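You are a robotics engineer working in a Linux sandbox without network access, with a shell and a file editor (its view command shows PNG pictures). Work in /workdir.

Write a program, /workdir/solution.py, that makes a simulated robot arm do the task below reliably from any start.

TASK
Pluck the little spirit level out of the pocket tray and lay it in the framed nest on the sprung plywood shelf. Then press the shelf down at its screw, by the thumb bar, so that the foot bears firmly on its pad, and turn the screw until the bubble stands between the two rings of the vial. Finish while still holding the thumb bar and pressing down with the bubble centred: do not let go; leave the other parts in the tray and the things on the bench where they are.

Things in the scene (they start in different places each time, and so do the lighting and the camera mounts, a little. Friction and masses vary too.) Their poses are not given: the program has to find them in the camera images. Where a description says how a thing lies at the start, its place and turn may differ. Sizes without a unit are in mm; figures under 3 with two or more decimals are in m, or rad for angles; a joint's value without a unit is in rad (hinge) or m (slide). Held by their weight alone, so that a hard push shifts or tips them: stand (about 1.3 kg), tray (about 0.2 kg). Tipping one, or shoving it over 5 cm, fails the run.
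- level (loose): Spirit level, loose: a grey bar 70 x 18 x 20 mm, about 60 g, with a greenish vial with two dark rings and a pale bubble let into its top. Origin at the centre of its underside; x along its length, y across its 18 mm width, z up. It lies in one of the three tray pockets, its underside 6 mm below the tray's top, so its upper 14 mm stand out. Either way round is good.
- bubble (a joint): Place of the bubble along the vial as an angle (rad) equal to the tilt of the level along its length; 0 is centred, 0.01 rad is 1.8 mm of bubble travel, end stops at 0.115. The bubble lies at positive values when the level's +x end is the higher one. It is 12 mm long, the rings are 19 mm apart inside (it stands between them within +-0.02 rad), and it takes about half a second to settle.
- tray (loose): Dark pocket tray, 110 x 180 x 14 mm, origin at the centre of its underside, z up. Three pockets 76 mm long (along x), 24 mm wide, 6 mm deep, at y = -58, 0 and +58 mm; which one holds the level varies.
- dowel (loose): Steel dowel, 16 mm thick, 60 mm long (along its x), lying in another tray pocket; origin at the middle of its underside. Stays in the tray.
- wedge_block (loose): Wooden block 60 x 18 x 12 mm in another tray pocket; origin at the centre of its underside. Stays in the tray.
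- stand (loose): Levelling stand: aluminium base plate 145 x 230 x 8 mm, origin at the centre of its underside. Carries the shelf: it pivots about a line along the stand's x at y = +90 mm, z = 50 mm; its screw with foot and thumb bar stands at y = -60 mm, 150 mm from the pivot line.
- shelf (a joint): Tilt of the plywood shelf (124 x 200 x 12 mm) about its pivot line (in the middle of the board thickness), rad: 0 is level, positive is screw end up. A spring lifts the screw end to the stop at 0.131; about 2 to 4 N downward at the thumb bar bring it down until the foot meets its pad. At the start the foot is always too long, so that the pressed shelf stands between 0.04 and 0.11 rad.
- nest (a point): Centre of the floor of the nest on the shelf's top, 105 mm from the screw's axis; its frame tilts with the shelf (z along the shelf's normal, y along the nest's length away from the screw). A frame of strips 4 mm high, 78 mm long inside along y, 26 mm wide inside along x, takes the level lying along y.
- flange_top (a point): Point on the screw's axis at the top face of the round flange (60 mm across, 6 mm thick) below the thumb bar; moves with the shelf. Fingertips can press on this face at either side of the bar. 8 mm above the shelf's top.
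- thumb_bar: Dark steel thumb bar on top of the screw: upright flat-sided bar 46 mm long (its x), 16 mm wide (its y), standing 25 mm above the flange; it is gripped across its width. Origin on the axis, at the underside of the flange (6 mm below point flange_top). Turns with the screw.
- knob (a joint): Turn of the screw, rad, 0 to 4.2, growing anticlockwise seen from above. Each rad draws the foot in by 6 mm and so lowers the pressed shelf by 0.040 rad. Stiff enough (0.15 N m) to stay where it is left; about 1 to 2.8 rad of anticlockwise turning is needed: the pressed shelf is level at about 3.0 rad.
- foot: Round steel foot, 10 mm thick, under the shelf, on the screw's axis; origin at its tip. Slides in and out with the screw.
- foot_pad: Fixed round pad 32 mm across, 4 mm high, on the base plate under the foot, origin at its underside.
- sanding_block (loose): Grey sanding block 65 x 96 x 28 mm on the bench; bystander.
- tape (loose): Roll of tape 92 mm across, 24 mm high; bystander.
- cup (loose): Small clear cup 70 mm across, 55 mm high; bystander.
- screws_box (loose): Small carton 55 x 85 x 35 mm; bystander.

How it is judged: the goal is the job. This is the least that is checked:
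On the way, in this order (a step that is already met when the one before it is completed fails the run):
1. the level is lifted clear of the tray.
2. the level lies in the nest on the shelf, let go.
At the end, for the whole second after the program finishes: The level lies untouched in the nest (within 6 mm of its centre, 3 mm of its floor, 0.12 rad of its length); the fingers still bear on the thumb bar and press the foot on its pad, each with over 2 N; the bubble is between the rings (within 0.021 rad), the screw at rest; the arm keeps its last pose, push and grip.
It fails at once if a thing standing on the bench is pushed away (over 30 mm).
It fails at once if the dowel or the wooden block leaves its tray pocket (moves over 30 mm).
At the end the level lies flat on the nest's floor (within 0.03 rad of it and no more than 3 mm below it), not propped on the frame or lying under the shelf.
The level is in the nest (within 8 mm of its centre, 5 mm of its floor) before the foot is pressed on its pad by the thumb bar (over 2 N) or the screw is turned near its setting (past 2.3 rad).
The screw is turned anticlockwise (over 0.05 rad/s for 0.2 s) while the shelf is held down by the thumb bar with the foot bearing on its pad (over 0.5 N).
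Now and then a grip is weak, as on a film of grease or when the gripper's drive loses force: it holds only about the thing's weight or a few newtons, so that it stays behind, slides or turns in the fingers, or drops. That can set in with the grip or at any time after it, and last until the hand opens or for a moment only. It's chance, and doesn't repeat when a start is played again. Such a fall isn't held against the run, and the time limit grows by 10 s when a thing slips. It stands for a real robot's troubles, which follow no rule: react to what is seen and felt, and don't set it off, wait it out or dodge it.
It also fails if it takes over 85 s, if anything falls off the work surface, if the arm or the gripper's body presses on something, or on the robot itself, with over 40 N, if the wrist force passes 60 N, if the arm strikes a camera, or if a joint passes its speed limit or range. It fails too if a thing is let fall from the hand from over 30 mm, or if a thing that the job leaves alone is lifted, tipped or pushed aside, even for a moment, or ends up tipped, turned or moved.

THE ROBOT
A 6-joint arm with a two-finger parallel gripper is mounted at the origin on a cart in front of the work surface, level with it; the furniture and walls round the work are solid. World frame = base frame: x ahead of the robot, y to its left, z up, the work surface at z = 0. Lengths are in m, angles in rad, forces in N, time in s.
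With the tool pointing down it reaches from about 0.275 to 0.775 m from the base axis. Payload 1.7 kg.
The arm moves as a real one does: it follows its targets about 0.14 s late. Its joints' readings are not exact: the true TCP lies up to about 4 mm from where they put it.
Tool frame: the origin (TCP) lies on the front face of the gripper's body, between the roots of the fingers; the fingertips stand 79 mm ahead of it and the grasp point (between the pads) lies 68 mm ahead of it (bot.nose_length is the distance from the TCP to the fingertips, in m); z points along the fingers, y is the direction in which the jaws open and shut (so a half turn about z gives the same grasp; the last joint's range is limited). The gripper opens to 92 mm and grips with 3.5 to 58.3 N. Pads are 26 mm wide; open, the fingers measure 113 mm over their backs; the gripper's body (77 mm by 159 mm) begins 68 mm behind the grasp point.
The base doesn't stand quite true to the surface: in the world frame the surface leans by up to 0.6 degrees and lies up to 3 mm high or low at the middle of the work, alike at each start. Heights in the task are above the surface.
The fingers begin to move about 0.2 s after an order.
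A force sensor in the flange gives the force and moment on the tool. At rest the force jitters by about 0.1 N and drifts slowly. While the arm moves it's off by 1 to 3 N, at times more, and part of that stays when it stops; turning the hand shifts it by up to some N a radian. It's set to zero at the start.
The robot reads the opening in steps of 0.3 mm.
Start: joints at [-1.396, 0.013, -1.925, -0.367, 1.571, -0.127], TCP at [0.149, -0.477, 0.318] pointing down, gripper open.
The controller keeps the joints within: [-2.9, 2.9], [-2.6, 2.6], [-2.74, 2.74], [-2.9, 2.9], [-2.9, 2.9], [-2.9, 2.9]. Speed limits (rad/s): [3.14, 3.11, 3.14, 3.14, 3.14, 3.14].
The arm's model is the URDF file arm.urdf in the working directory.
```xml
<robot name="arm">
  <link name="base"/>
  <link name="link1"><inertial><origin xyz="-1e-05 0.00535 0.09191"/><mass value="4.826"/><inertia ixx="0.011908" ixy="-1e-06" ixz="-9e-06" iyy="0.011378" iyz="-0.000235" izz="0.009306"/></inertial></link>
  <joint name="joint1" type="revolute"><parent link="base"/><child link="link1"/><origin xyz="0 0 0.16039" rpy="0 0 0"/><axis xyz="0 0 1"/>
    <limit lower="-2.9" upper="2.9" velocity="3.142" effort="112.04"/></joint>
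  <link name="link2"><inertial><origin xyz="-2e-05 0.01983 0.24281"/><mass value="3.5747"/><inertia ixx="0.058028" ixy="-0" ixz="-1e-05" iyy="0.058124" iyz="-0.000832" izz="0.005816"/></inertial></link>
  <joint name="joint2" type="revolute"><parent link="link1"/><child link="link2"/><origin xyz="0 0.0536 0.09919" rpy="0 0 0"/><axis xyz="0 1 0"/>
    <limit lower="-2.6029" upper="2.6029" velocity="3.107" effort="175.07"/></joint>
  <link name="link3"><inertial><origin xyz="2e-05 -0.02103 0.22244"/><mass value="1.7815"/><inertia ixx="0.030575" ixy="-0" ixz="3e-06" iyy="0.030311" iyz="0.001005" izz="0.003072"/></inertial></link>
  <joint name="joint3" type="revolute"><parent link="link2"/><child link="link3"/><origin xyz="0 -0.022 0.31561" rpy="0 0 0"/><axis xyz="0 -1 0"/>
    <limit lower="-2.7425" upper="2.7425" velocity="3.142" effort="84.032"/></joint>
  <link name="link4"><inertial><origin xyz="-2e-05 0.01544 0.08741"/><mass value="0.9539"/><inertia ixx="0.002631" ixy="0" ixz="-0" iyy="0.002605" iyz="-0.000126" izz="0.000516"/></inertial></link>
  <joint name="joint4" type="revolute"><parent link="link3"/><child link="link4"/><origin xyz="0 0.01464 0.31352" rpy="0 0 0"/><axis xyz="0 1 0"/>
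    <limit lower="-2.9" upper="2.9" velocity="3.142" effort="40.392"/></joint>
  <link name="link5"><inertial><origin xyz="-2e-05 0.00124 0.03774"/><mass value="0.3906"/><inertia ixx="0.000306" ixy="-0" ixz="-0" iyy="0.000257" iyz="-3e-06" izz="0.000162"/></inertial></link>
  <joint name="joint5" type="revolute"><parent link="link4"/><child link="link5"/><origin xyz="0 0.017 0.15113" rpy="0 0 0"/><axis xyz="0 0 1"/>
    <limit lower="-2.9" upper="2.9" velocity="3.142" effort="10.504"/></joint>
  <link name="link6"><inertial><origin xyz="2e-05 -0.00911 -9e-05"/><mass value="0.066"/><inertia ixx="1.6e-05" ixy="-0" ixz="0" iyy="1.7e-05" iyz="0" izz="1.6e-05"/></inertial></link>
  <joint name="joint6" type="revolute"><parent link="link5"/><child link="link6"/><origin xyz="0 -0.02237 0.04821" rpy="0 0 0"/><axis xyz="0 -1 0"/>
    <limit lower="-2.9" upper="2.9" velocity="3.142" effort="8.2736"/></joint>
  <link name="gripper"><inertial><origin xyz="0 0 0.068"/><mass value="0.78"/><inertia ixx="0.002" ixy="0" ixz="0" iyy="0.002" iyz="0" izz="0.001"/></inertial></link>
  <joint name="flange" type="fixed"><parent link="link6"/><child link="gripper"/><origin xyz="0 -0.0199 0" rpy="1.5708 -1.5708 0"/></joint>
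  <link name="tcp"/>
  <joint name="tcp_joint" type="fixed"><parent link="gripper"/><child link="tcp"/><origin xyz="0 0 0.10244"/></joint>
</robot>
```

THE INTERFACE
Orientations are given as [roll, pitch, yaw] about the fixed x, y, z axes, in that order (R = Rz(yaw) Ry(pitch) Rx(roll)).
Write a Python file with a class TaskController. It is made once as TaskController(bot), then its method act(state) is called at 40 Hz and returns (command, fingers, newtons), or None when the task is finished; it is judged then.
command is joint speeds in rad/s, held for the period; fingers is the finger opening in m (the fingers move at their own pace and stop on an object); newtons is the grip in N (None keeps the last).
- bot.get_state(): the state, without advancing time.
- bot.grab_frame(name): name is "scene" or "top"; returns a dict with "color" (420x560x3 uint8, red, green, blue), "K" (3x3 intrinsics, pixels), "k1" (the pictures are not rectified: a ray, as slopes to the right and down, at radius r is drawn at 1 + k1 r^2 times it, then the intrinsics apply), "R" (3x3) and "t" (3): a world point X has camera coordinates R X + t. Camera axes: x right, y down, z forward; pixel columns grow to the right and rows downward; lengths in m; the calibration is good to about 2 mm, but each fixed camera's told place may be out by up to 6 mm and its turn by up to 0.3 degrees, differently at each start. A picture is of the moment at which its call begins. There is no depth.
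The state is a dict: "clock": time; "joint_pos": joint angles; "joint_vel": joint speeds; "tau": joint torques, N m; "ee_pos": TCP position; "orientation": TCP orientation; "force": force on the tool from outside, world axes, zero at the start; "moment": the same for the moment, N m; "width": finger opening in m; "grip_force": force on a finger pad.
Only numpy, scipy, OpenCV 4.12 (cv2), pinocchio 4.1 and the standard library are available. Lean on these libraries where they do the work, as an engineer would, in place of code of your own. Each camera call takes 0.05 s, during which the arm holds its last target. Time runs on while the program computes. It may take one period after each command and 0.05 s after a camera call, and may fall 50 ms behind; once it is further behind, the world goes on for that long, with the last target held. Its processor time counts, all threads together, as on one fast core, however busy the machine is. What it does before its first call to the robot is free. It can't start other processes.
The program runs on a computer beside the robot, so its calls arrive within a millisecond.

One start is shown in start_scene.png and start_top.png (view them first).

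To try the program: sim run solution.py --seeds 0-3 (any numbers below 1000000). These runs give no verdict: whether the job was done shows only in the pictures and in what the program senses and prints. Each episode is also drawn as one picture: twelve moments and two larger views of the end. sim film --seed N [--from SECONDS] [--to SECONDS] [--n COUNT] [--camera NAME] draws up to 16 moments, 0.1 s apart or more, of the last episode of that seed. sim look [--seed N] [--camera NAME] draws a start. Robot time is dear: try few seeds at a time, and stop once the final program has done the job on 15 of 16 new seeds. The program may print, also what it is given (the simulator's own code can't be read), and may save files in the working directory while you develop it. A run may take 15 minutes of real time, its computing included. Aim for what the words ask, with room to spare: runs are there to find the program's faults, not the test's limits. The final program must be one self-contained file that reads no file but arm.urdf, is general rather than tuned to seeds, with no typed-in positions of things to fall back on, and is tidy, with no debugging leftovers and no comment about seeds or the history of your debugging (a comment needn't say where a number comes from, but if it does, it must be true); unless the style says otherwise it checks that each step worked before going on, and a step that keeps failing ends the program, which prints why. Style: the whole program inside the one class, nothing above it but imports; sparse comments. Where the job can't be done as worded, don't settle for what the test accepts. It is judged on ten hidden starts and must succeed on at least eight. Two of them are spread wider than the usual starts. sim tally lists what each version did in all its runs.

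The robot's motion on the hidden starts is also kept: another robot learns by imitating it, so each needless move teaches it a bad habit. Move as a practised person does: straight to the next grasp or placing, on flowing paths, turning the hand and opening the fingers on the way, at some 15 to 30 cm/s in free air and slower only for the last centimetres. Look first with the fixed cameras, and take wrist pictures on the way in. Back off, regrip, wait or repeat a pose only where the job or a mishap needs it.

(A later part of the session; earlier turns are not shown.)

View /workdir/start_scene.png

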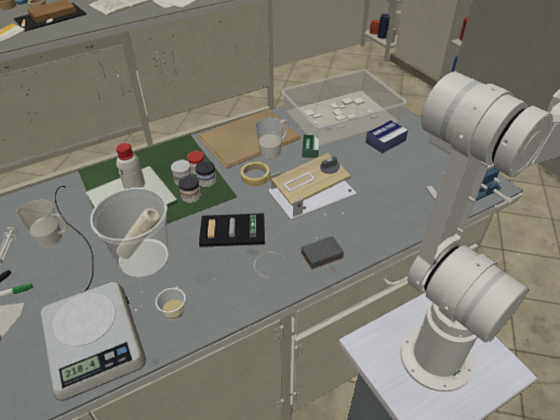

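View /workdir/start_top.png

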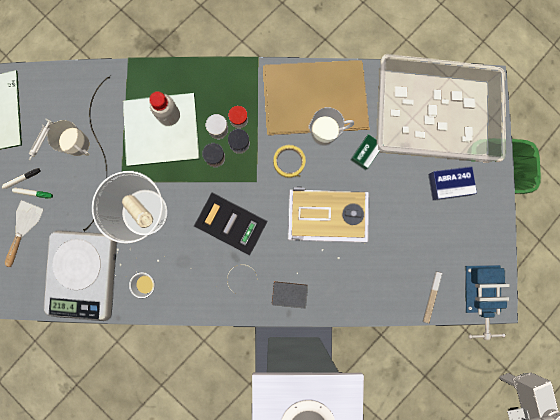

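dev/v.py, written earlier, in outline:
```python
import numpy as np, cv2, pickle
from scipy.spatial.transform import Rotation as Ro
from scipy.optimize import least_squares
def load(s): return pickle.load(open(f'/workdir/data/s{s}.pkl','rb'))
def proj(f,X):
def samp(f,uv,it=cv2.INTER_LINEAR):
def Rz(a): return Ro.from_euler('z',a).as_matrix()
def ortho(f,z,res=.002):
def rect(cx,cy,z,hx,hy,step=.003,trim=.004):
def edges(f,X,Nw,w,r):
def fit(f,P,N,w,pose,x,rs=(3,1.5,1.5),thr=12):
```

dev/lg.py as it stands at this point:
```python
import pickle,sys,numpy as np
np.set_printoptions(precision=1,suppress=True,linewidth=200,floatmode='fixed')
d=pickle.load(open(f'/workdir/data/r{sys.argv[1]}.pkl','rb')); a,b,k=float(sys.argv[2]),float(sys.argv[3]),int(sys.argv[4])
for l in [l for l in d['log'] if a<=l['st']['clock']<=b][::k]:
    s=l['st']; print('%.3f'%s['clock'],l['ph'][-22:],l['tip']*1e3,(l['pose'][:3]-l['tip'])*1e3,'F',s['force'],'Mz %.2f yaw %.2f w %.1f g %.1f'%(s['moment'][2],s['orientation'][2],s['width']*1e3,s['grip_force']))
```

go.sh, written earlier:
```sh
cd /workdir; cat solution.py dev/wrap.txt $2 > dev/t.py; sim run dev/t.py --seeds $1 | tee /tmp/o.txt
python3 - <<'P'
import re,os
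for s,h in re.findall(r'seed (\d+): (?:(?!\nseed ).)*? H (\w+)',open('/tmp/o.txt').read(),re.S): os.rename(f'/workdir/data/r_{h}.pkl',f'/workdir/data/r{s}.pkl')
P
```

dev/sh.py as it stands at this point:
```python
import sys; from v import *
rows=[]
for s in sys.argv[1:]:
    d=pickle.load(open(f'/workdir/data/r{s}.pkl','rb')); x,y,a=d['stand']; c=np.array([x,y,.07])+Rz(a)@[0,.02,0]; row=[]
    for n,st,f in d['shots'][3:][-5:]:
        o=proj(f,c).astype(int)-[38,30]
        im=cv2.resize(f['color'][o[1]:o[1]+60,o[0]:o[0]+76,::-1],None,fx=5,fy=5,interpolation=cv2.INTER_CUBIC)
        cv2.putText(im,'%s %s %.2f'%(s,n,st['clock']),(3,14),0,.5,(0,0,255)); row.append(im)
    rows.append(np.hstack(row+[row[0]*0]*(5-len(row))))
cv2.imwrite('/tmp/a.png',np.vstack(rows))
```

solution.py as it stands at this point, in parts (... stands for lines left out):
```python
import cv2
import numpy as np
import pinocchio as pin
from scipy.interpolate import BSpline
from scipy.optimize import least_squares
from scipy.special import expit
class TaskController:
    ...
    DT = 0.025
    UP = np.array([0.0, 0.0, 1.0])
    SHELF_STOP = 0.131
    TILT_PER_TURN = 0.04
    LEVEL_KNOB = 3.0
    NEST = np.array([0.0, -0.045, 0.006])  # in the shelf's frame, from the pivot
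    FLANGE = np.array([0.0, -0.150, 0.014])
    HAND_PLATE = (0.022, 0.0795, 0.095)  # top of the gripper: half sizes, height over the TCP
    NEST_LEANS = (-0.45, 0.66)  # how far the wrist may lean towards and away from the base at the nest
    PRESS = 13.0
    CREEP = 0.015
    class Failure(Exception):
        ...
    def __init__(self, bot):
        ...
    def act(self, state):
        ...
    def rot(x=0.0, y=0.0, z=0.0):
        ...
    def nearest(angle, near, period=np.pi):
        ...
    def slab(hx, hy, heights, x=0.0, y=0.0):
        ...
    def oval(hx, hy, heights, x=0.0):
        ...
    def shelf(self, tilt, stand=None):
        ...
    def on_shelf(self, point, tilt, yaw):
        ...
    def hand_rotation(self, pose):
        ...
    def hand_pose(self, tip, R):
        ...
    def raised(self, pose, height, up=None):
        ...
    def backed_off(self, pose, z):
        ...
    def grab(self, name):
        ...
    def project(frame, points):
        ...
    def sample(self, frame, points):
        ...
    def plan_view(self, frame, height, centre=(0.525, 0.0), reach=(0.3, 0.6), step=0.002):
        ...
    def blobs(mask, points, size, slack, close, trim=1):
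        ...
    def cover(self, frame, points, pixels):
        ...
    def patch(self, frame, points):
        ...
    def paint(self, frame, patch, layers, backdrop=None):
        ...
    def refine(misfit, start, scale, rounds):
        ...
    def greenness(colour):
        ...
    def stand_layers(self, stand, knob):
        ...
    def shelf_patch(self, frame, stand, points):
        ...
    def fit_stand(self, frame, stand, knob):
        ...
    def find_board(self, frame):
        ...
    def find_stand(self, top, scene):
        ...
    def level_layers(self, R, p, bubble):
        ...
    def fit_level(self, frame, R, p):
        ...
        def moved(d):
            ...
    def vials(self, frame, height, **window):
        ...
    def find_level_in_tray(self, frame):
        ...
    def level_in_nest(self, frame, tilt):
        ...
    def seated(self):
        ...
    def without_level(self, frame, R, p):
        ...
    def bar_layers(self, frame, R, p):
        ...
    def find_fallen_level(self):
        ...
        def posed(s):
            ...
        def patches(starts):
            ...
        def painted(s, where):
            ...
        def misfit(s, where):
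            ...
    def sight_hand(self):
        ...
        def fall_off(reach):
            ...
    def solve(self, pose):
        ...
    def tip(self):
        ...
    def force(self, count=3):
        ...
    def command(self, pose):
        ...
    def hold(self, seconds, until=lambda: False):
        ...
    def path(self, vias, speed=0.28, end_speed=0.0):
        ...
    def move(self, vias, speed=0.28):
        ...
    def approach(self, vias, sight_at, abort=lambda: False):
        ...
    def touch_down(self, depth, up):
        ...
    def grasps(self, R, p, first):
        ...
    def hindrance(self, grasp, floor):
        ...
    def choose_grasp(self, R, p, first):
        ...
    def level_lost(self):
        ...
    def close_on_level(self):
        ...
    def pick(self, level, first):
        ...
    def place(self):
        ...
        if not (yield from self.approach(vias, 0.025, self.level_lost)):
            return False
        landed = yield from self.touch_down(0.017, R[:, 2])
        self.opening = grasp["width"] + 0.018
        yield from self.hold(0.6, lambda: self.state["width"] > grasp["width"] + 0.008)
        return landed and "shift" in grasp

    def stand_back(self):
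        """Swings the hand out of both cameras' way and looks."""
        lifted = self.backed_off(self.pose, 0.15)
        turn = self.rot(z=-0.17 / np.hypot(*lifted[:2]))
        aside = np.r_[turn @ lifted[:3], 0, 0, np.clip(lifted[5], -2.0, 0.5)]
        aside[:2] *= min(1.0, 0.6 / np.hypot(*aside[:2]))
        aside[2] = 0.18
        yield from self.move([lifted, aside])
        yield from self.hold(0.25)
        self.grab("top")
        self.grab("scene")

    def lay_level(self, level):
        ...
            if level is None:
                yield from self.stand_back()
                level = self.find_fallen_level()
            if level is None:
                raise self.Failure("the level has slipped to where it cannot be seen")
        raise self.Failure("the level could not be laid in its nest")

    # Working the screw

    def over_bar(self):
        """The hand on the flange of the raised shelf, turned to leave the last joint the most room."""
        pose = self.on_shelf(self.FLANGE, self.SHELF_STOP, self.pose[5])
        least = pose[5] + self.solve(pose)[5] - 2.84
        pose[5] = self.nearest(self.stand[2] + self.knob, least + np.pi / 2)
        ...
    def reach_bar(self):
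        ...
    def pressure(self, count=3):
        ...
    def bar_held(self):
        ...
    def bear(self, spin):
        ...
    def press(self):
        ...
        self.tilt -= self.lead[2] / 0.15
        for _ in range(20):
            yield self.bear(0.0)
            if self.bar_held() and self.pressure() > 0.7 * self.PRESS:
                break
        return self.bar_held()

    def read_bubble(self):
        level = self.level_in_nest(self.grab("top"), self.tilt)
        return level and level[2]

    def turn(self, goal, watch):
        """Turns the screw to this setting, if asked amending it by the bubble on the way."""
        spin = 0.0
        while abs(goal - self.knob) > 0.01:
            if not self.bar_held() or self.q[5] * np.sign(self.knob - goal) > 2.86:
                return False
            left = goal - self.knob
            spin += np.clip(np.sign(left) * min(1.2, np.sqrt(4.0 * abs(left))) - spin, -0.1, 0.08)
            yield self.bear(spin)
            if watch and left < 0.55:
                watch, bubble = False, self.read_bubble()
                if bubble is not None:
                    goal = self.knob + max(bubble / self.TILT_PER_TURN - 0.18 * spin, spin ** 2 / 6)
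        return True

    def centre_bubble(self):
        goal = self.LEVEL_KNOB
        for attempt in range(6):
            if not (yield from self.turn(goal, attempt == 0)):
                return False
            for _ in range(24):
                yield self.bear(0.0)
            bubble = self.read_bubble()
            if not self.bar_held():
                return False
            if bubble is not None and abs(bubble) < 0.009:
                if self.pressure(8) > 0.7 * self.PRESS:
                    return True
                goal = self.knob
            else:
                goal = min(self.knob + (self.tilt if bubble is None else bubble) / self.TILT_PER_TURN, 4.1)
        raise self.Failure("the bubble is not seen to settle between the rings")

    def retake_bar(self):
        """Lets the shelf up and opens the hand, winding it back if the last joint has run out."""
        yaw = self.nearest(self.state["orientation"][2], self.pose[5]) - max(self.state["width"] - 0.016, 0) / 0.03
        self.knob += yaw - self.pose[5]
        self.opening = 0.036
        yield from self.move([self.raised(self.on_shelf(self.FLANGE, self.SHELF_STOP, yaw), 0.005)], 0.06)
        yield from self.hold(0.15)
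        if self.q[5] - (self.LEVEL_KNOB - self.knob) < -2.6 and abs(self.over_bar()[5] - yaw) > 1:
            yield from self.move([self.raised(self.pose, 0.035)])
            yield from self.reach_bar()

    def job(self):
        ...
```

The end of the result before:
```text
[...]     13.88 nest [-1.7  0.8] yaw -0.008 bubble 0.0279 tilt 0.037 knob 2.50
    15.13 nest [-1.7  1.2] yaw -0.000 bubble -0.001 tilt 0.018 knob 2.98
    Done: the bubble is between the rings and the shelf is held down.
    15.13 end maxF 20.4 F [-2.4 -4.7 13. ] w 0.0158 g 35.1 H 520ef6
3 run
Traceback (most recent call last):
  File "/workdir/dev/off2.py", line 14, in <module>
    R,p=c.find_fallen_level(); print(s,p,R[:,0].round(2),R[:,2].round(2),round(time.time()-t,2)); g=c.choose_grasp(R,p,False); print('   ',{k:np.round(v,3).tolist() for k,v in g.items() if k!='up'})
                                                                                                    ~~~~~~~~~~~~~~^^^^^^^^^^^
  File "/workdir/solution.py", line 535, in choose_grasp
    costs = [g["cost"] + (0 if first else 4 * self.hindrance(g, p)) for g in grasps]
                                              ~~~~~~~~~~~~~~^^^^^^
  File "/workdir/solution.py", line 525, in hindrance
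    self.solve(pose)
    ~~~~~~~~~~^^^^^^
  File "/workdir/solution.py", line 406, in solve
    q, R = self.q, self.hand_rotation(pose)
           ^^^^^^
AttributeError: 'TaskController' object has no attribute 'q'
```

```bash
cd /workdir/dev; cat > sh3.py <<'E'
import sys; from v import *
rows=[]
for s in sys.argv[1:]:
    d=pickle.load(open(f'/workdir/data/r{s}.pkl','rb')); x,y,a=d['stand']; c=np.array([x,y,.07])+Rz(a)@[0,.045,0]; row=[]
    for n,st,f in [h for h in d['shots'] if h[1]['clock']>11]:
        o=proj(f,c).astype(int)-[22,14]
        im=cv2.resize(f['color'][o[1]:o[1]+28,o[0]:o[0]+44,::-1],None,fx=9,fy=9,interpolation=cv2.INTER_CUBIC)
        cv2.putText(im,'%s %s %.2f'%(s,n,st['clock']),(3,14),0,.5,(0,0,255)); row.append(im)
    row=(row+[row[0]*0]*10)[:10]; rows+=[np.hstack(row[:5]),np.hstack(row[5:])]
cv2.imwrite('/tmp/a.png',np.vstack(rows))
E
python3 sh3.py 15 19; python3 lg.py 15 13.2 14.2 3
```

View /tmp/a.png

```text
13.217 level/place/touch_down [651.6 -54.6  78.0] [-0.6 -0.5 -3.7] F [-1.7 -0.1 -0.1] Mz 0.03 yaw -0.28 w 69.9 g 24.9
13.292 level/place/touch_down [651.5 -54.8  76.6] [-0.6 -0.4 -3.4] F [-1.9 -0.2 -0.9] Mz 0.03 yaw -0.28 w 69.9 g 24.9
13.367 level/place/touch_down [651.4 -55.1  75.2] [-0.5 -0.3 -3.1] F [-2.2 -0.0 -0.6] Mz 0.03 yaw -0.28 w 69.9 g 24.9
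13.442 level/place/touch_down [651.4 -55.3  74.0] [-0.5 -0.2 -3.0] F [-2.0 -0.2 -0.8] Mz 0.03 yaw -0.28 w 69.9 g 24.9
13.517 level/place/touch_down [651.3 -55.5  72.9] [-0.5 -0.2 -3.0] F [-1.9  0.2 -0.6] Mz 0.03 yaw -0.28 w 69.9 g 24.9
13.592 lay_level/place/hold [651.5 -55.6  72.2] [-0.6  0.3  0.1] F [-1.1  0.3  1.0] Mz 0.02 yaw -0.28 w 69.9 g 24.9
13.667 lay_level/place/hold [651.6 -55.7  71.9] [-0.7  0.4  0.4] F [-0.3  0.4  2.8] Mz 0.06 yaw -0.28 w 69.9 g 24.9
13.742 lay_level/place/hold [651.6 -55.7  71.9] [-0.7  0.4  0.4] F [-0.1 -0.1  3.3] Mz 0.07 yaw -0.28 w 69.9 g 24.9
13.817 lay_level/place/hold [651.1 -55.7  71.1] [-0.2  0.3  1.2] F [-1.5 -0.1  0.6] Mz 0.01 yaw -0.28 w 75.6 g 0.0
13.892 _level/stand_back/move [650.7 -55.6  70.6] [-0.3  0.7  3.9] F [-2.1 -0.2 -0.3] Mz 0.03 yaw -0.28 w 85.4 g 0.0
13.967 _level/stand_back/move [650.7 -55.6  71.0] [-1.7  1.5  9.9] F [-2.0  0.1 -0.9] Mz 0.01 yaw -0.28 w 87.6 g 0.0
14.042 _level/stand_back/move [649.8 -55.5  73.2] [-3.9  1.5 18.5] F [-1.8  0.3 -1.0] Mz 0.04 yaw -0.28 w 87.9 g 0.0
14.117 _level/stand_back/move [648.0 -55.0  79.1] [-7.2 -2.1 26.7] F [-1.7 -0.1 -1.6] Mz 0.01 yaw -0.28 w 87.9 g 0.0
14.192 _level/stand_back/move [644.9 -54.4  89.4] [-11.8 -11.1  32.1] F [-1.9  0.3 -0.7] Mz 0.01 yaw -0.28 w 87.9 g 0.0
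```

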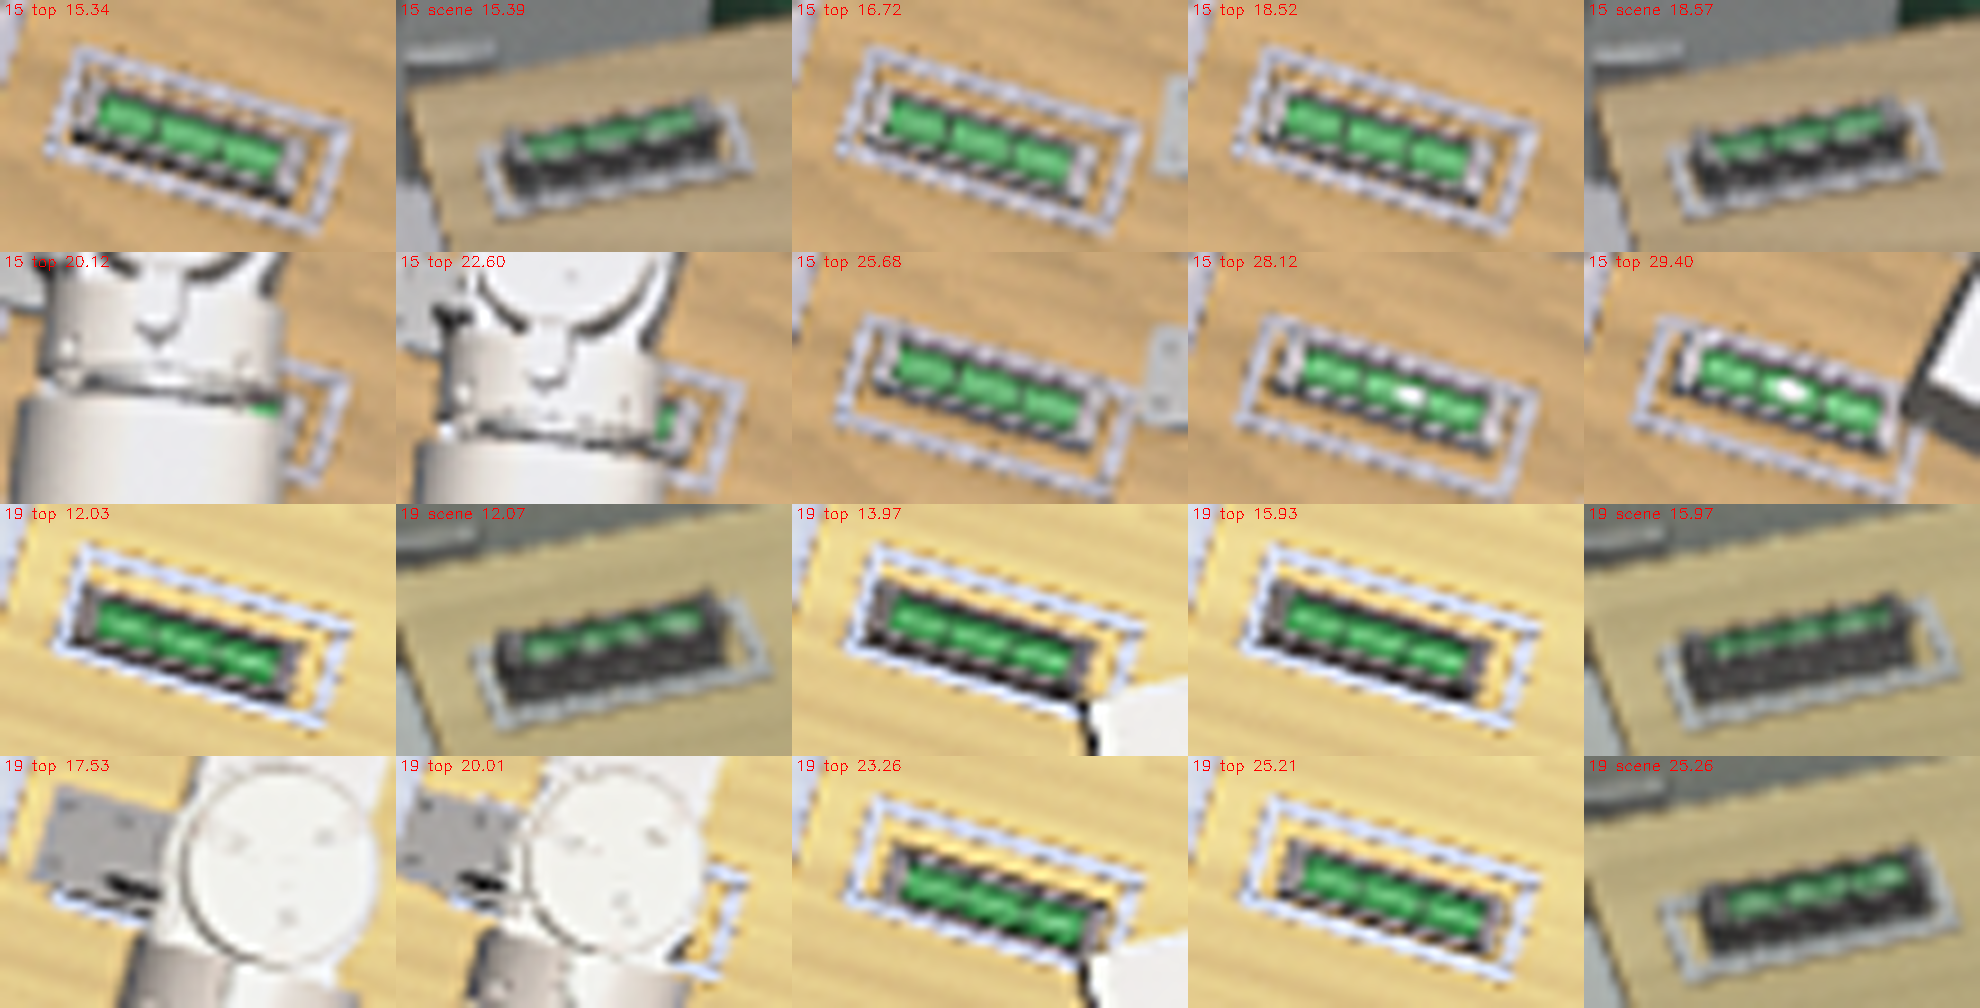

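```bash
cd /workdir; python3 - <<'E'
s=open('solution.py').read()
def rep(a,b):
    global s
    assert s.count(a)==1,a
    s=s.replace(a,b)
def between(a,b,new):
    global s
    i=s.index(a); j=s.index(b,i); s=s[:i]+new+s[j:]
between("    def stand_back","    # Working the screw",'''    def fetch(self, level, first=False):
        if (yield from self.pick(level, first)):
            return (yield from self.place())
        if not self.level_lost():
            self.opening = min(self.state["width"] + 0.016, 0.092)
            yield from self.hold(0.35)
        return False

    def stand_back(self):
        """Swings the hand out of both cameras' way and looks once the level has stopped rocking."""
        lifted = self.backed_off(self.pose, 0.15)
        turn = self.rot(z=-0.17 / np.hypot(*lifted[:2]))
        aside = np.r_[turn @ lifted[:3], 0, 0, np.clip(lifted[5], -2.0, 0.5)]
        aside[:2] *= min(1.0, 0.6 / np.hypot(*aside[:2]))
        aside[2] = 0.18
        yield from self.move([lifted, aside])
        views = []
        for _ in range(20):
            yield from self.hold(0.2)
            views = views[-2:] + [cv2.blur(self.plan_view(self.grab("top"), 0.03, step=0.003)[0][..., 0], (2, 2))]
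            if len(views) == 3 and np.ptp(views, axis=0).max() < 30:
                break
        self.grab("scene")

    def lay_level(self, level):
        laid = yield from self.fetch(level, first=True)
        for _ in range(6):
            if laid:
                yield from self.reach_bar()
                if self.seated():
                    return
            yield from self.stand_back()
            laid = self.seated()
            if not laid:
                print("The level is not in its nest; fetching it again.")
                level = self.find_fallen_level()
                laid = level is not None and (yield from self.fetch(level))
                if level is None and self.tip()[1] < self.stand[1] - 0.1:
                    raise self.Failure("the level has slipped to where it cannot be seen")
        raise self.Failure("the level could not be laid in its nest")

''')
between("    def read_bubble","    def turn(",'''    def look_at_level(self):
        """The bubble, and the level's place across the nest; None for what is not seen."""
        level = self.level_in_nest(self.grab("top"), self.tilt)
        return (level[2], level[1] @ self.shelf(self.tilt)[0][:, 0]) if level else (None, None)

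''')
rep("watch, bubble = False, self.read_bubble()","watch, bubble = False, self.look_at_level()[0]")
between("    def centre_bubble","    def retake_bar",'''    def centre_bubble(self):
        goal = self.LEVEL_KNOB
        for attempt in range(14):
            if not (yield from self.turn(goal, attempt == 0)):
                return False
            looks = []
            for periods in (10, 4, 4):
                for _ in range(periods):
                    yield self.bear(0.0)
                looks.append(self.look_at_level())
            bubble, places = looks[-1][0], [place for _, place in looks]
            if None in places:
                raise self.Failure("the level is no longer seen in its nest")
            if not self.bar_held():
                return False
            if bubble is None or abs(bubble) > 0.009:
                goal = min(self.knob + (self.tilt if bubble is None else bubble) / self.TILT_PER_TURN, 4.1)
            elif np.ptp(places) < 0.0005 and self.pressure(8) > 0.7 * self.PRESS:
                return True
        raise self.Failure("the bubble is not seen to settle between the rings")

''')
rep("        goal = self.LEVEL_KNOB\n        for attempt in range(14):\n            if not (yield from self.turn(goal, attempt == 0)):\n                return False\n",
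"        goal = self.LEVEL_KNOB\n        for attempt in range(14):\n            if not (yield from self.turn(goal, attempt == 0)):\n                return False\n            goal = self.knob\n")
open('solution.py','w').write(s)
E
cat > dev/burst.txt <<'E'

Logged = TaskController
class TaskController(Logged):
    def job(s):
        yield from Logged.job(s)
        xs=[]
        for i in range(8):
            yield from s.hold(.075)
            r=Base.level_in_nest(s,s.grab('top'),s.tilt); xs.append((r[1]@s.shelf(s.tilt)[0][:,0]*1e3,r[2]*1e3,s.pressure()))
        xs=np.array(xs); print('x',(xs[:,0]-xs[0,0]).round(2),'bubble',xs[:,1].round(1),'F',xs[:,2].round(1))
        r=Base.level_in_nest(s,s.grab('scene'),s.tilt); print('scene bubble',r and r[2])
E
bash dev/go.sh 20-23 dev/burst.txt | grep -v drawn
```

```text
seed 20: ran (15.37 s)
  peaks (forces smoothed over 0.04 s; joint_speed as a share of its limit): {'wrist_N': 15.83, 'joint_speed': 0.38}
  printed:
    3.35 sight True [-2.6 -5.1  0. ]
    6.88 sight True [-0.7 -6.4 -4. ]
    9.20 sight True [ 0.4 -8.  -4. ]
    9.50 nest [-1.5 -2. ] yaw -0.037 bubble None tilt 0.131 knob 1.28
    11.80 nest [-4.  -1.2] yaw -0.018 bubble 0.0293 tilt 0.032 knob 2.48
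    12.72 nest [-3.9 -0.5] yaw -0.039 bubble 0.0065 tilt 0.012 knob 2.99
    12.88 nest [-3.9 -0.6] yaw -0.037 bubble 0.0041 tilt 0.012 knob 2.99
    13.03 nest [-3.9 -0.6] yaw -0.037 bubble 0.004 tilt 0.012 knob 2.99
    Done: the bubble is between the rings and the shelf is held down.
    x [ 0.   -0.   -0.01  0.   -0.   -0.01 -0.02 -0.02] bubble [4.3 4.6 4.1 4.7 4.  4.2 4.2 4.3] F [13.1 13.  13.  13.  12.9 13.  12.9 12.9]
    scene bubble -0.008539777254019125
    14.07 end maxF 17.8 F [-2.7 -6.7 12.4] w 0.0158 g 35.0 H 8f73b6
seed 21: ran (15.67 s, 0.12 s of it while the program computed)
  peaks (forces smoothed over 0.04 s; joint_speed as a share of its limit): {'wrist_N': 16.51, 'joint_speed': 0.38}
  printed:
    3.52 sight True [2.7 5.7 0. ]
    7.27 sight True [ 5.7  3.9 -4.2]
    9.59 sight True [ 5.2  2.2 -4.2]
    9.89 nest [-2.   0.7] yaw -0.011 bubble None tilt 0.131 knob 1.28
    12.19 nest [-2.6  1.8] yaw -0.028 bubble 0.0249 tilt 0.032 knob 2.48
    13.02 nest [-2.7  2.1] yaw -0.029 bubble 0.0029 tilt 0.016 knob 2.88
    13.17 nest [-2.7  2.1] yaw -0.028 bubble 0.0016 tilt 0.016 knob 2.88
    13.32 nest [-2.7  2.1] yaw -0.029 bubble 0.0013 tilt 0.016 knob 2.88
    Done: the bubble is between the rings and the shelf is held down.
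    x [0.   0.01 0.   0.01 0.01 0.02 0.02 0.01] bubble [1.3 1.4 1.4 1.4 1.4 1.5 1.5 1.3] F [12.4 12.7 12.7 12.8 12.5 12.6 12.7 12.7]
    scene bubble 7.578922098508108e-05
    14.37 end maxF 18.2 F [-2.6 -4.9 12.9] w 0.0158 g 35.1 H cb69ad
seed 22: ran (16.06 s, 0.08 s of it while the program computed)
  peaks (forces smoothed over 0.04 s; joint_speed as a share of its limit): {'wrist_N': 15.71, 'joint_speed': 0.4}
  printed:
    3.81 sight True [-3.3 -3.   0. ]
    7.03 sight True [ -2.3  -5.2 -12.4]
    9.61 sight True [ -2.6  -7.2 -12.4]
    9.91 nest [-1.3 -0.5] yaw -0.007 bubble None tilt 0.131 knob 0.62
    12.51 nest [-1.4  3.1] yaw -0.016 bubble 0.0278 tilt 0.032 knob 2.51
    13.41 nest [-1.6  3.2] yaw -0.007 bubble -0.003 tilt 0.013 knob 2.98
    13.56 nest [-1.6  3.1] yaw -0.006 bubble -0.0042 tilt 0.013 knob 2.98
    13.71 nest [-1.6  3.2] yaw -0.006 bubble -0.0043 tilt 0.013 knob 2.98
    Done: the bubble is between the rings and the shelf is held down.
    x [ 0.    0.    0.    0.    0.01  0.   -0.01 -0.  ] bubble [-4.3 -4.2 -4.2 -4.1 -4.4 -4.2 -4.4 -4.3] F [12.7 12.8 12.8 12.9 12.9 12.7 12.9 12.6]
    scene bubble -0.013647198658062108
    14.76 end maxF 18.0 F [ 1.4 -5.5 12.7] w 0.0158 g 35.1 H af9567
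seed 23: ran (15.32 s, 0.12 s of it while the program computed)
  peaks (forces smoothed over 0.04 s; joint_speed as a share of its limit): {'wrist_N': 23.04, 'joint_speed': 0.38}
  printed:
    3.64 sight True [-0.8 -2.8  0. ]
    6.97 sight True [-0.5 -3.3 -4.5]
    9.24 sight True [-1.3 -3.5 -4.5]
    9.54 nest [-1.2 -0.6] yaw -0.004 bubble None tilt 0.131 knob 1.34
    11.82 nest [-2.2  0.5] yaw -0.000 bubble 0.0264 tilt 0.031 knob 2.48
    12.67 nest [-2.   0.1] yaw -0.001 bubble 0.0019 tilt 0.014 knob 2.92
    12.82 nest [-2.   0.1] yaw 0.002 bubble 0.0013 tilt 0.014 knob 2.92
    12.97 nest [-2.   0.1] yaw -0.000 bubble 0.0011 tilt 0.014 knob 2.92
    Done: the bubble is between the rings and the shelf is held down.
    x [ 0.   -0.    0.01 -0.01  0.   -0.    0.   -0.01] bubble [1.1 1.2 1.1 1.3 1.3 1.3 1.1 1.2] F [11.8 11.7 11.9 11.9 12.  11.8 11.7 12.1]
    scene bubble -0.002529297194445128
    14.02 end maxF 24.2 F [ 2.   0.8 12.3] w 0.0161 g 34.7 H 102329
4 run
```

```bash
cd /workdir/dev; python3 lg.py 22 3.9 4.9 1; cat > yaw.py <<'E'
import sys; from v import *
Rt=Ro.from_euler('x',-.131).as_matrix()
for s in sys.argv[1:]:
    d=pickle.load(open(f'/workdir/data/r{s}.pkl','rb')); f=d['shots'][0][2]
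    P,N=rect(0,-.083,.006,.062,.1)
    pose=lambda x:(Rz(x[2])@Rt,np.array([x[0],x[1],0])+Rz(x[2])@[0,.09,.05])
    x,e,ok=fit(f,P,N,(.5,.5,-1),pose,d['stand'].copy()); print(s,d['stand'],'edge-fit diff',(x-d['stand'])*1e3)
    for n,st,f in d['shots'][2:5]:
        R=Ro.from_euler('xyz',st['orientation']).as_matrix(); P,N=rect(0,0,0,.022,.0795); k=abs(P[:,1])>.04
        pose=lambda x:(Rz(x[2])@R,st['ee_pos']-.095*R[:,2]+[x[0],x[1],-.0042])
        x,e,ok=fit(f,P[k],N[k],(0,0,1),pose,np.zeros(3),rs=(4,2,1.5)); print('    hand',(x*1e3).round(1),round(e,2))
E
python3 yaw.py 20 21 22 23 4 9
```

```text
3.908 el/fetch/pick/approach [538.5 297.5  65.6] [  8.1  11.5 -20.8] F [ 1.5 -0.1 -0.2] Mz -0.05 yaw -0.06 w 46.0 g 0.0
3.933 el/fetch/pick/approach [539.2 299.0  62.9] [  7.8  10.8 -21.2] F [ 1.4 -1.0  0.5] Mz -0.06 yaw -0.06 w 46.0 g 0.0
3.958 el/fetch/pick/approach [540.4 300.7  60.3] [  7.0   9.8 -21.6] F [ 1.6 -0.3  0.9] Mz -0.04 yaw -0.06 w 46.0 g 0.0
3.983 el/fetch/pick/approach [541.7 302.5  57.8] [  5.9   8.5 -21.6] F [1.7 0.0 1.1] Mz -0.07 yaw -0.06 w 46.0 g 0.0
4.008 el/fetch/pick/approach [543.1 304.3  55.1] [  4.7   7.1 -21.3] F [ 1.9 -0.6  1.0] Mz -0.06 yaw -0.06 w 46.0 g 0.0
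4.033 el/fetch/pick/approach [544.3 305.9  52.2] [  3.6   5.8 -20.4] F [ 2.4 -0.2  0.8] Mz -0.05 yaw -0.06 w 46.0 g 0.0
4.058 el/fetch/pick/approach [545.3 307.3  49.1] [  2.7   4.6 -19.1] F [ 2.1 -0.4  0.7] Mz -0.04 yaw -0.06 w 46.0 g 0.0
4.083 el/fetch/pick/approach [546.0 308.4  45.9] [  2.0   3.5 -17.4] F [ 2.2 -0.5  0.9] Mz -0.05 yaw -0.06 w 46.0 g 0.0
4.108 el/fetch/pick/approach [546.5 309.3  42.8] [  1.6   2.7 -15.4] F [ 2.1 -1.0  0.6] Mz -0.04 yaw -0.06 w 46.0 g 0.0
4.133 el/fetch/pick/approach [546.8 309.9  39.8] [  1.3   2.1 -13.2] F [ 1.3 -1.0  0.3] Mz -0.05 yaw -0.06 w 46.0 g 0.0
4.158 el/fetch/pick/approach [546.9 310.4  37.0] [  1.2   1.6 -11.0] F [ 1.8 -0.7  0.4] Mz -0.06 yaw -0.06 w 46.0 g 0.0
4.183 /fetch/pick/touch_down [547.0 310.7  34.5] [ 1.1  1.3 -8.9] F [ 1.5 -0.4  0.0] Mz -0.07 yaw -0.06 w 46.0 g 0.0
4.208 /fetch/pick/touch_down [547.0 310.9  32.4] [ 1.1  1.1 -7.1] F [ 1.6 -1.7  0.5] Mz -0.08 yaw -0.06 w 46.0 g 0.0
4.233 /fetch/pick/touch_down [547.1 311.0  30.6] [ 1.0  1.0 -5.7] F [ 1.0 -2.8  0.6] Mz -0.08 yaw -0.06 w 46.0 g 0.0
4.258 /fetch/pick/touch_down [547.2 311.0  29.2] [ 0.9  1.0 -4.7] F [ 1.3 -3.5  0.6] Mz -0.09 yaw -0.06 w 46.0 g 0.0
4.283 /fetch/pick/touch_down [547.3 311.1  28.1] [ 0.8  0.9 -4.0] F [ 1.0 -4.2  1.2] Mz -0.10 yaw -0.06 w 46.0 g 0.0
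4.308 /fetch/pick/touch_down [547.5 311.1  27.4] [ 0.6  0.9 -3.7] F [ 0.7 -5.6  1.9] Mz -0.13 yaw -0.06 w 46.0 g 0.0
4.333 /fetch/pick/touch_down [547.7 311.2  27.0] [ 0.4  0.8 -3.6] F [ 0.4 -7.1  2.3] Mz -0.09 yaw -0.06 w 46.0 g 0.0
4.358 /fetch/pick/touch_down [547.9 311.3  26.7] [ 0.2  0.7 -3.7] F [-0.1 -9.0  2.6] Mz -0.11 yaw -0.06 w 46.0 g 0.0
4.383 ck/close_on_level/hold [548.1 311.3  14.0] [0.0 0.7 2.0] F [ -0.5 -10.0   3.0] Mz -0.10 yaw -0.06 w 46.0 g 0.0
4.408 ck/close_on_level/hold [548.3 311.4  13.8] [-0.1  0.6  2.2] F [ -0.9 -10.8   3.2] Mz -0.12 yaw -0.06 w 46.0 g 0.0
4.433 ck/close_on_level/hold [548.4 311.4  13.7] [-0.3  0.6  2.3] F [ -0.2 -10.8   3.3] Mz -0.17 yaw -0.06 w 46.0 g 0.0
4.458 ck/close_on_level/hold [548.4 311.4  13.6] [-0.3  0.6  2.4] F [ 0.9 -9.8  1.0] Mz -0.24 yaw -0.06 w 46.0 g 0.0
4.483 ck/close_on_level/hold [548.4 311.4  13.6] [-0.3  0.6  2.4] F [ 1.6 -9.0  0.5] Mz -0.25 yaw -0.06 w 46.0 g 0.0
4.508 ck/close_on_level/hold [548.3 311.3  13.6] [-0.2  0.7  2.4] F [ 2.8 -8.1  0.6] Mz -0.32 yaw -0.06 w 46.0 g 0.0
4.533 ck/close_on_level/hold [548.2 311.3  13.7] [-0.1  0.7  2.3] F [ 2.8 -7.2 -0.0] Mz -0.32 yaw -0.06 w 46.0 g 0.0
4.558 ck/close_on_level/hold [548.0 311.2  13.7] [0.1 0.8 2.3] F [ 2.6 -7.2 -1.3] Mz -0.29 yaw -0.06 w 46.0 g 0.0
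4.583 ck/close_on_level/hold [547.9 311.1  13.9] [0.2 0.9 2.1] F [ 1.7 -7.1 -1.7] Mz -0.23 yaw -0.06 w 46.0 g 0.0
4.608 ck/close_on_level/hold [547.8 311.1  14.0] [0.3 0.9 2.0] F [ 1.0 -7.0 -2.2] Mz -0.17 yaw -0.06 w 44.1 g 0.0
4.633 ck/close_on_level/hold [547.8 311.1  14.1] [0.3 0.9 1.9] F [ 1.3 -6.8 -1.6] Mz -0.17 yaw -0.06 w 40.3 g 0.0
4.658 ck/close_on_level/hold [547.8 311.1  14.2] [0.4 0.9 1.8] F [ 0.8 -7.1 -1.7] Mz -0.17 yaw -0.06 w 35.3 g 0.0
4.683 ck/close_on_level/hold [547.8 311.1  14.2] [0.4 0.9 1.8] F [ 0.7 -7.2 -1.4] Mz -0.16 yaw -0.06 w 29.6 g 0.0
4.708 ck/close_on_level/hold [547.8 311.1  14.3] [0.3 0.9 1.7] F [ 1.0 -7.1 -1.4] Mz -0.18 yaw -0.06 w 23.3 g 0.0
4.733 l/fetch/place/approach [547.8 311.1  14.3] [0.3 0.9 2.6] F [ 1.1 -7.5 -0.8] Mz -0.13 yaw -0.06 w 17.6 g 24.2
4.758 l/fetch/place/approach [547.8 311.1  14.3] [0.3 0.9 3.5] F [ 2.2 -6.8 -1.0] Mz -0.26 yaw -0.06 w 17.6 g 25.0
4.783 l/fetch/place/approach [547.8 311.1  14.3] [0.3 0.9 4.4] F [ 2.6 -6.7 -1.0] Mz -0.26 yaw -0.06 w 17.6 g 25.0
4.808 l/fetch/place/approach [547.8 311.1  14.3] [0.3 0.8 5.7] F [ 2.1 -6.7 -1.6] Mz -0.27 yaw -0.06 w 17.6 g 25.0
4.833 l/fetch/place/approach [547.7 311.1  14.4] [0.4 0.8 7.8] F [ 1.9 -6.1 -1.7] Mz -0.22 yaw -0.06 w 17.6 g 25.0
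4.858 l/fetch/place/approach [547.6 311.0  14.6] [ 0.5  0.6 10.4] F [ 1.5 -5.7 -2.0] Mz -0.18 yaw -0.06 w 17.6 g 25.0
4.883 l/fetch/place/approach [547.5 311.0  14.9] [ 0.7  0.4 13.2] F [ 1.4 -5.4 -2.2] Mz -0.15 yaw -0.06 w 17.6 g 25.0
20 [ 0.6283 -0.2124  0.019 ] edge-fit diff [-0.2651  0.1628 -0.813 ]
    hand [-2.5 -4.8 -3.6] 0.31
    hand [-0.7 -6.5  3.4] 0.21
    hand [ -0.1 -10.1  36. ] 0.17
21 [ 0.6551 -0.1853 -0.2894] edge-fit diff [-0.1841  0.0871  1.0436]
    hand [ 2.5  6.2 -2.1] 0.24
    hand [  6.1   5.3 -28.4] 0.18
    hand [ 5.3  2.4 -7.1] 0.11
22 [ 0.5618 -0.1368  0.1042] edge-fit diff [0.0393 0.0434 0.1541]
    hand [-3.3 -2.2 -4.2] 0.13
    hand [-3.2 -4.  -1.9] 0.17
    hand [-3.4 -4.7 -3.7] 0.15
23 [ 0.521  -0.0215 -0.2769] edge-fit diff [-0.0699 -0.1117 -1.3359]
    hand [-1.  -2.2 -7.9] 0.14
    hand [ -0.6  -3.  -11.7] 0.19
    hand [ -1.5  -3.5 -10. ] 0.15
4 [ 0.4818 -0.21   -0.297 ] edge-fit diff [-0.1365 -0.2176 -0.2952]
    hand [-5.7  4.8 -7.4] 0.13
    hand [ -4.8   7.8 -48.3] 0.2
    hand [-6.4  5.   6.8] 0.1
9 [ 0.6287 -0.2135  0.1906] edge-fit diff [-0.417   0.1382 -0.2686]
    hand [ 4.8  2.6 -4.1] 0.21
    hand [5.1 1.3 3.4] 0.15
    hand [ 5.5  0.1 -0.4] 0.13
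```

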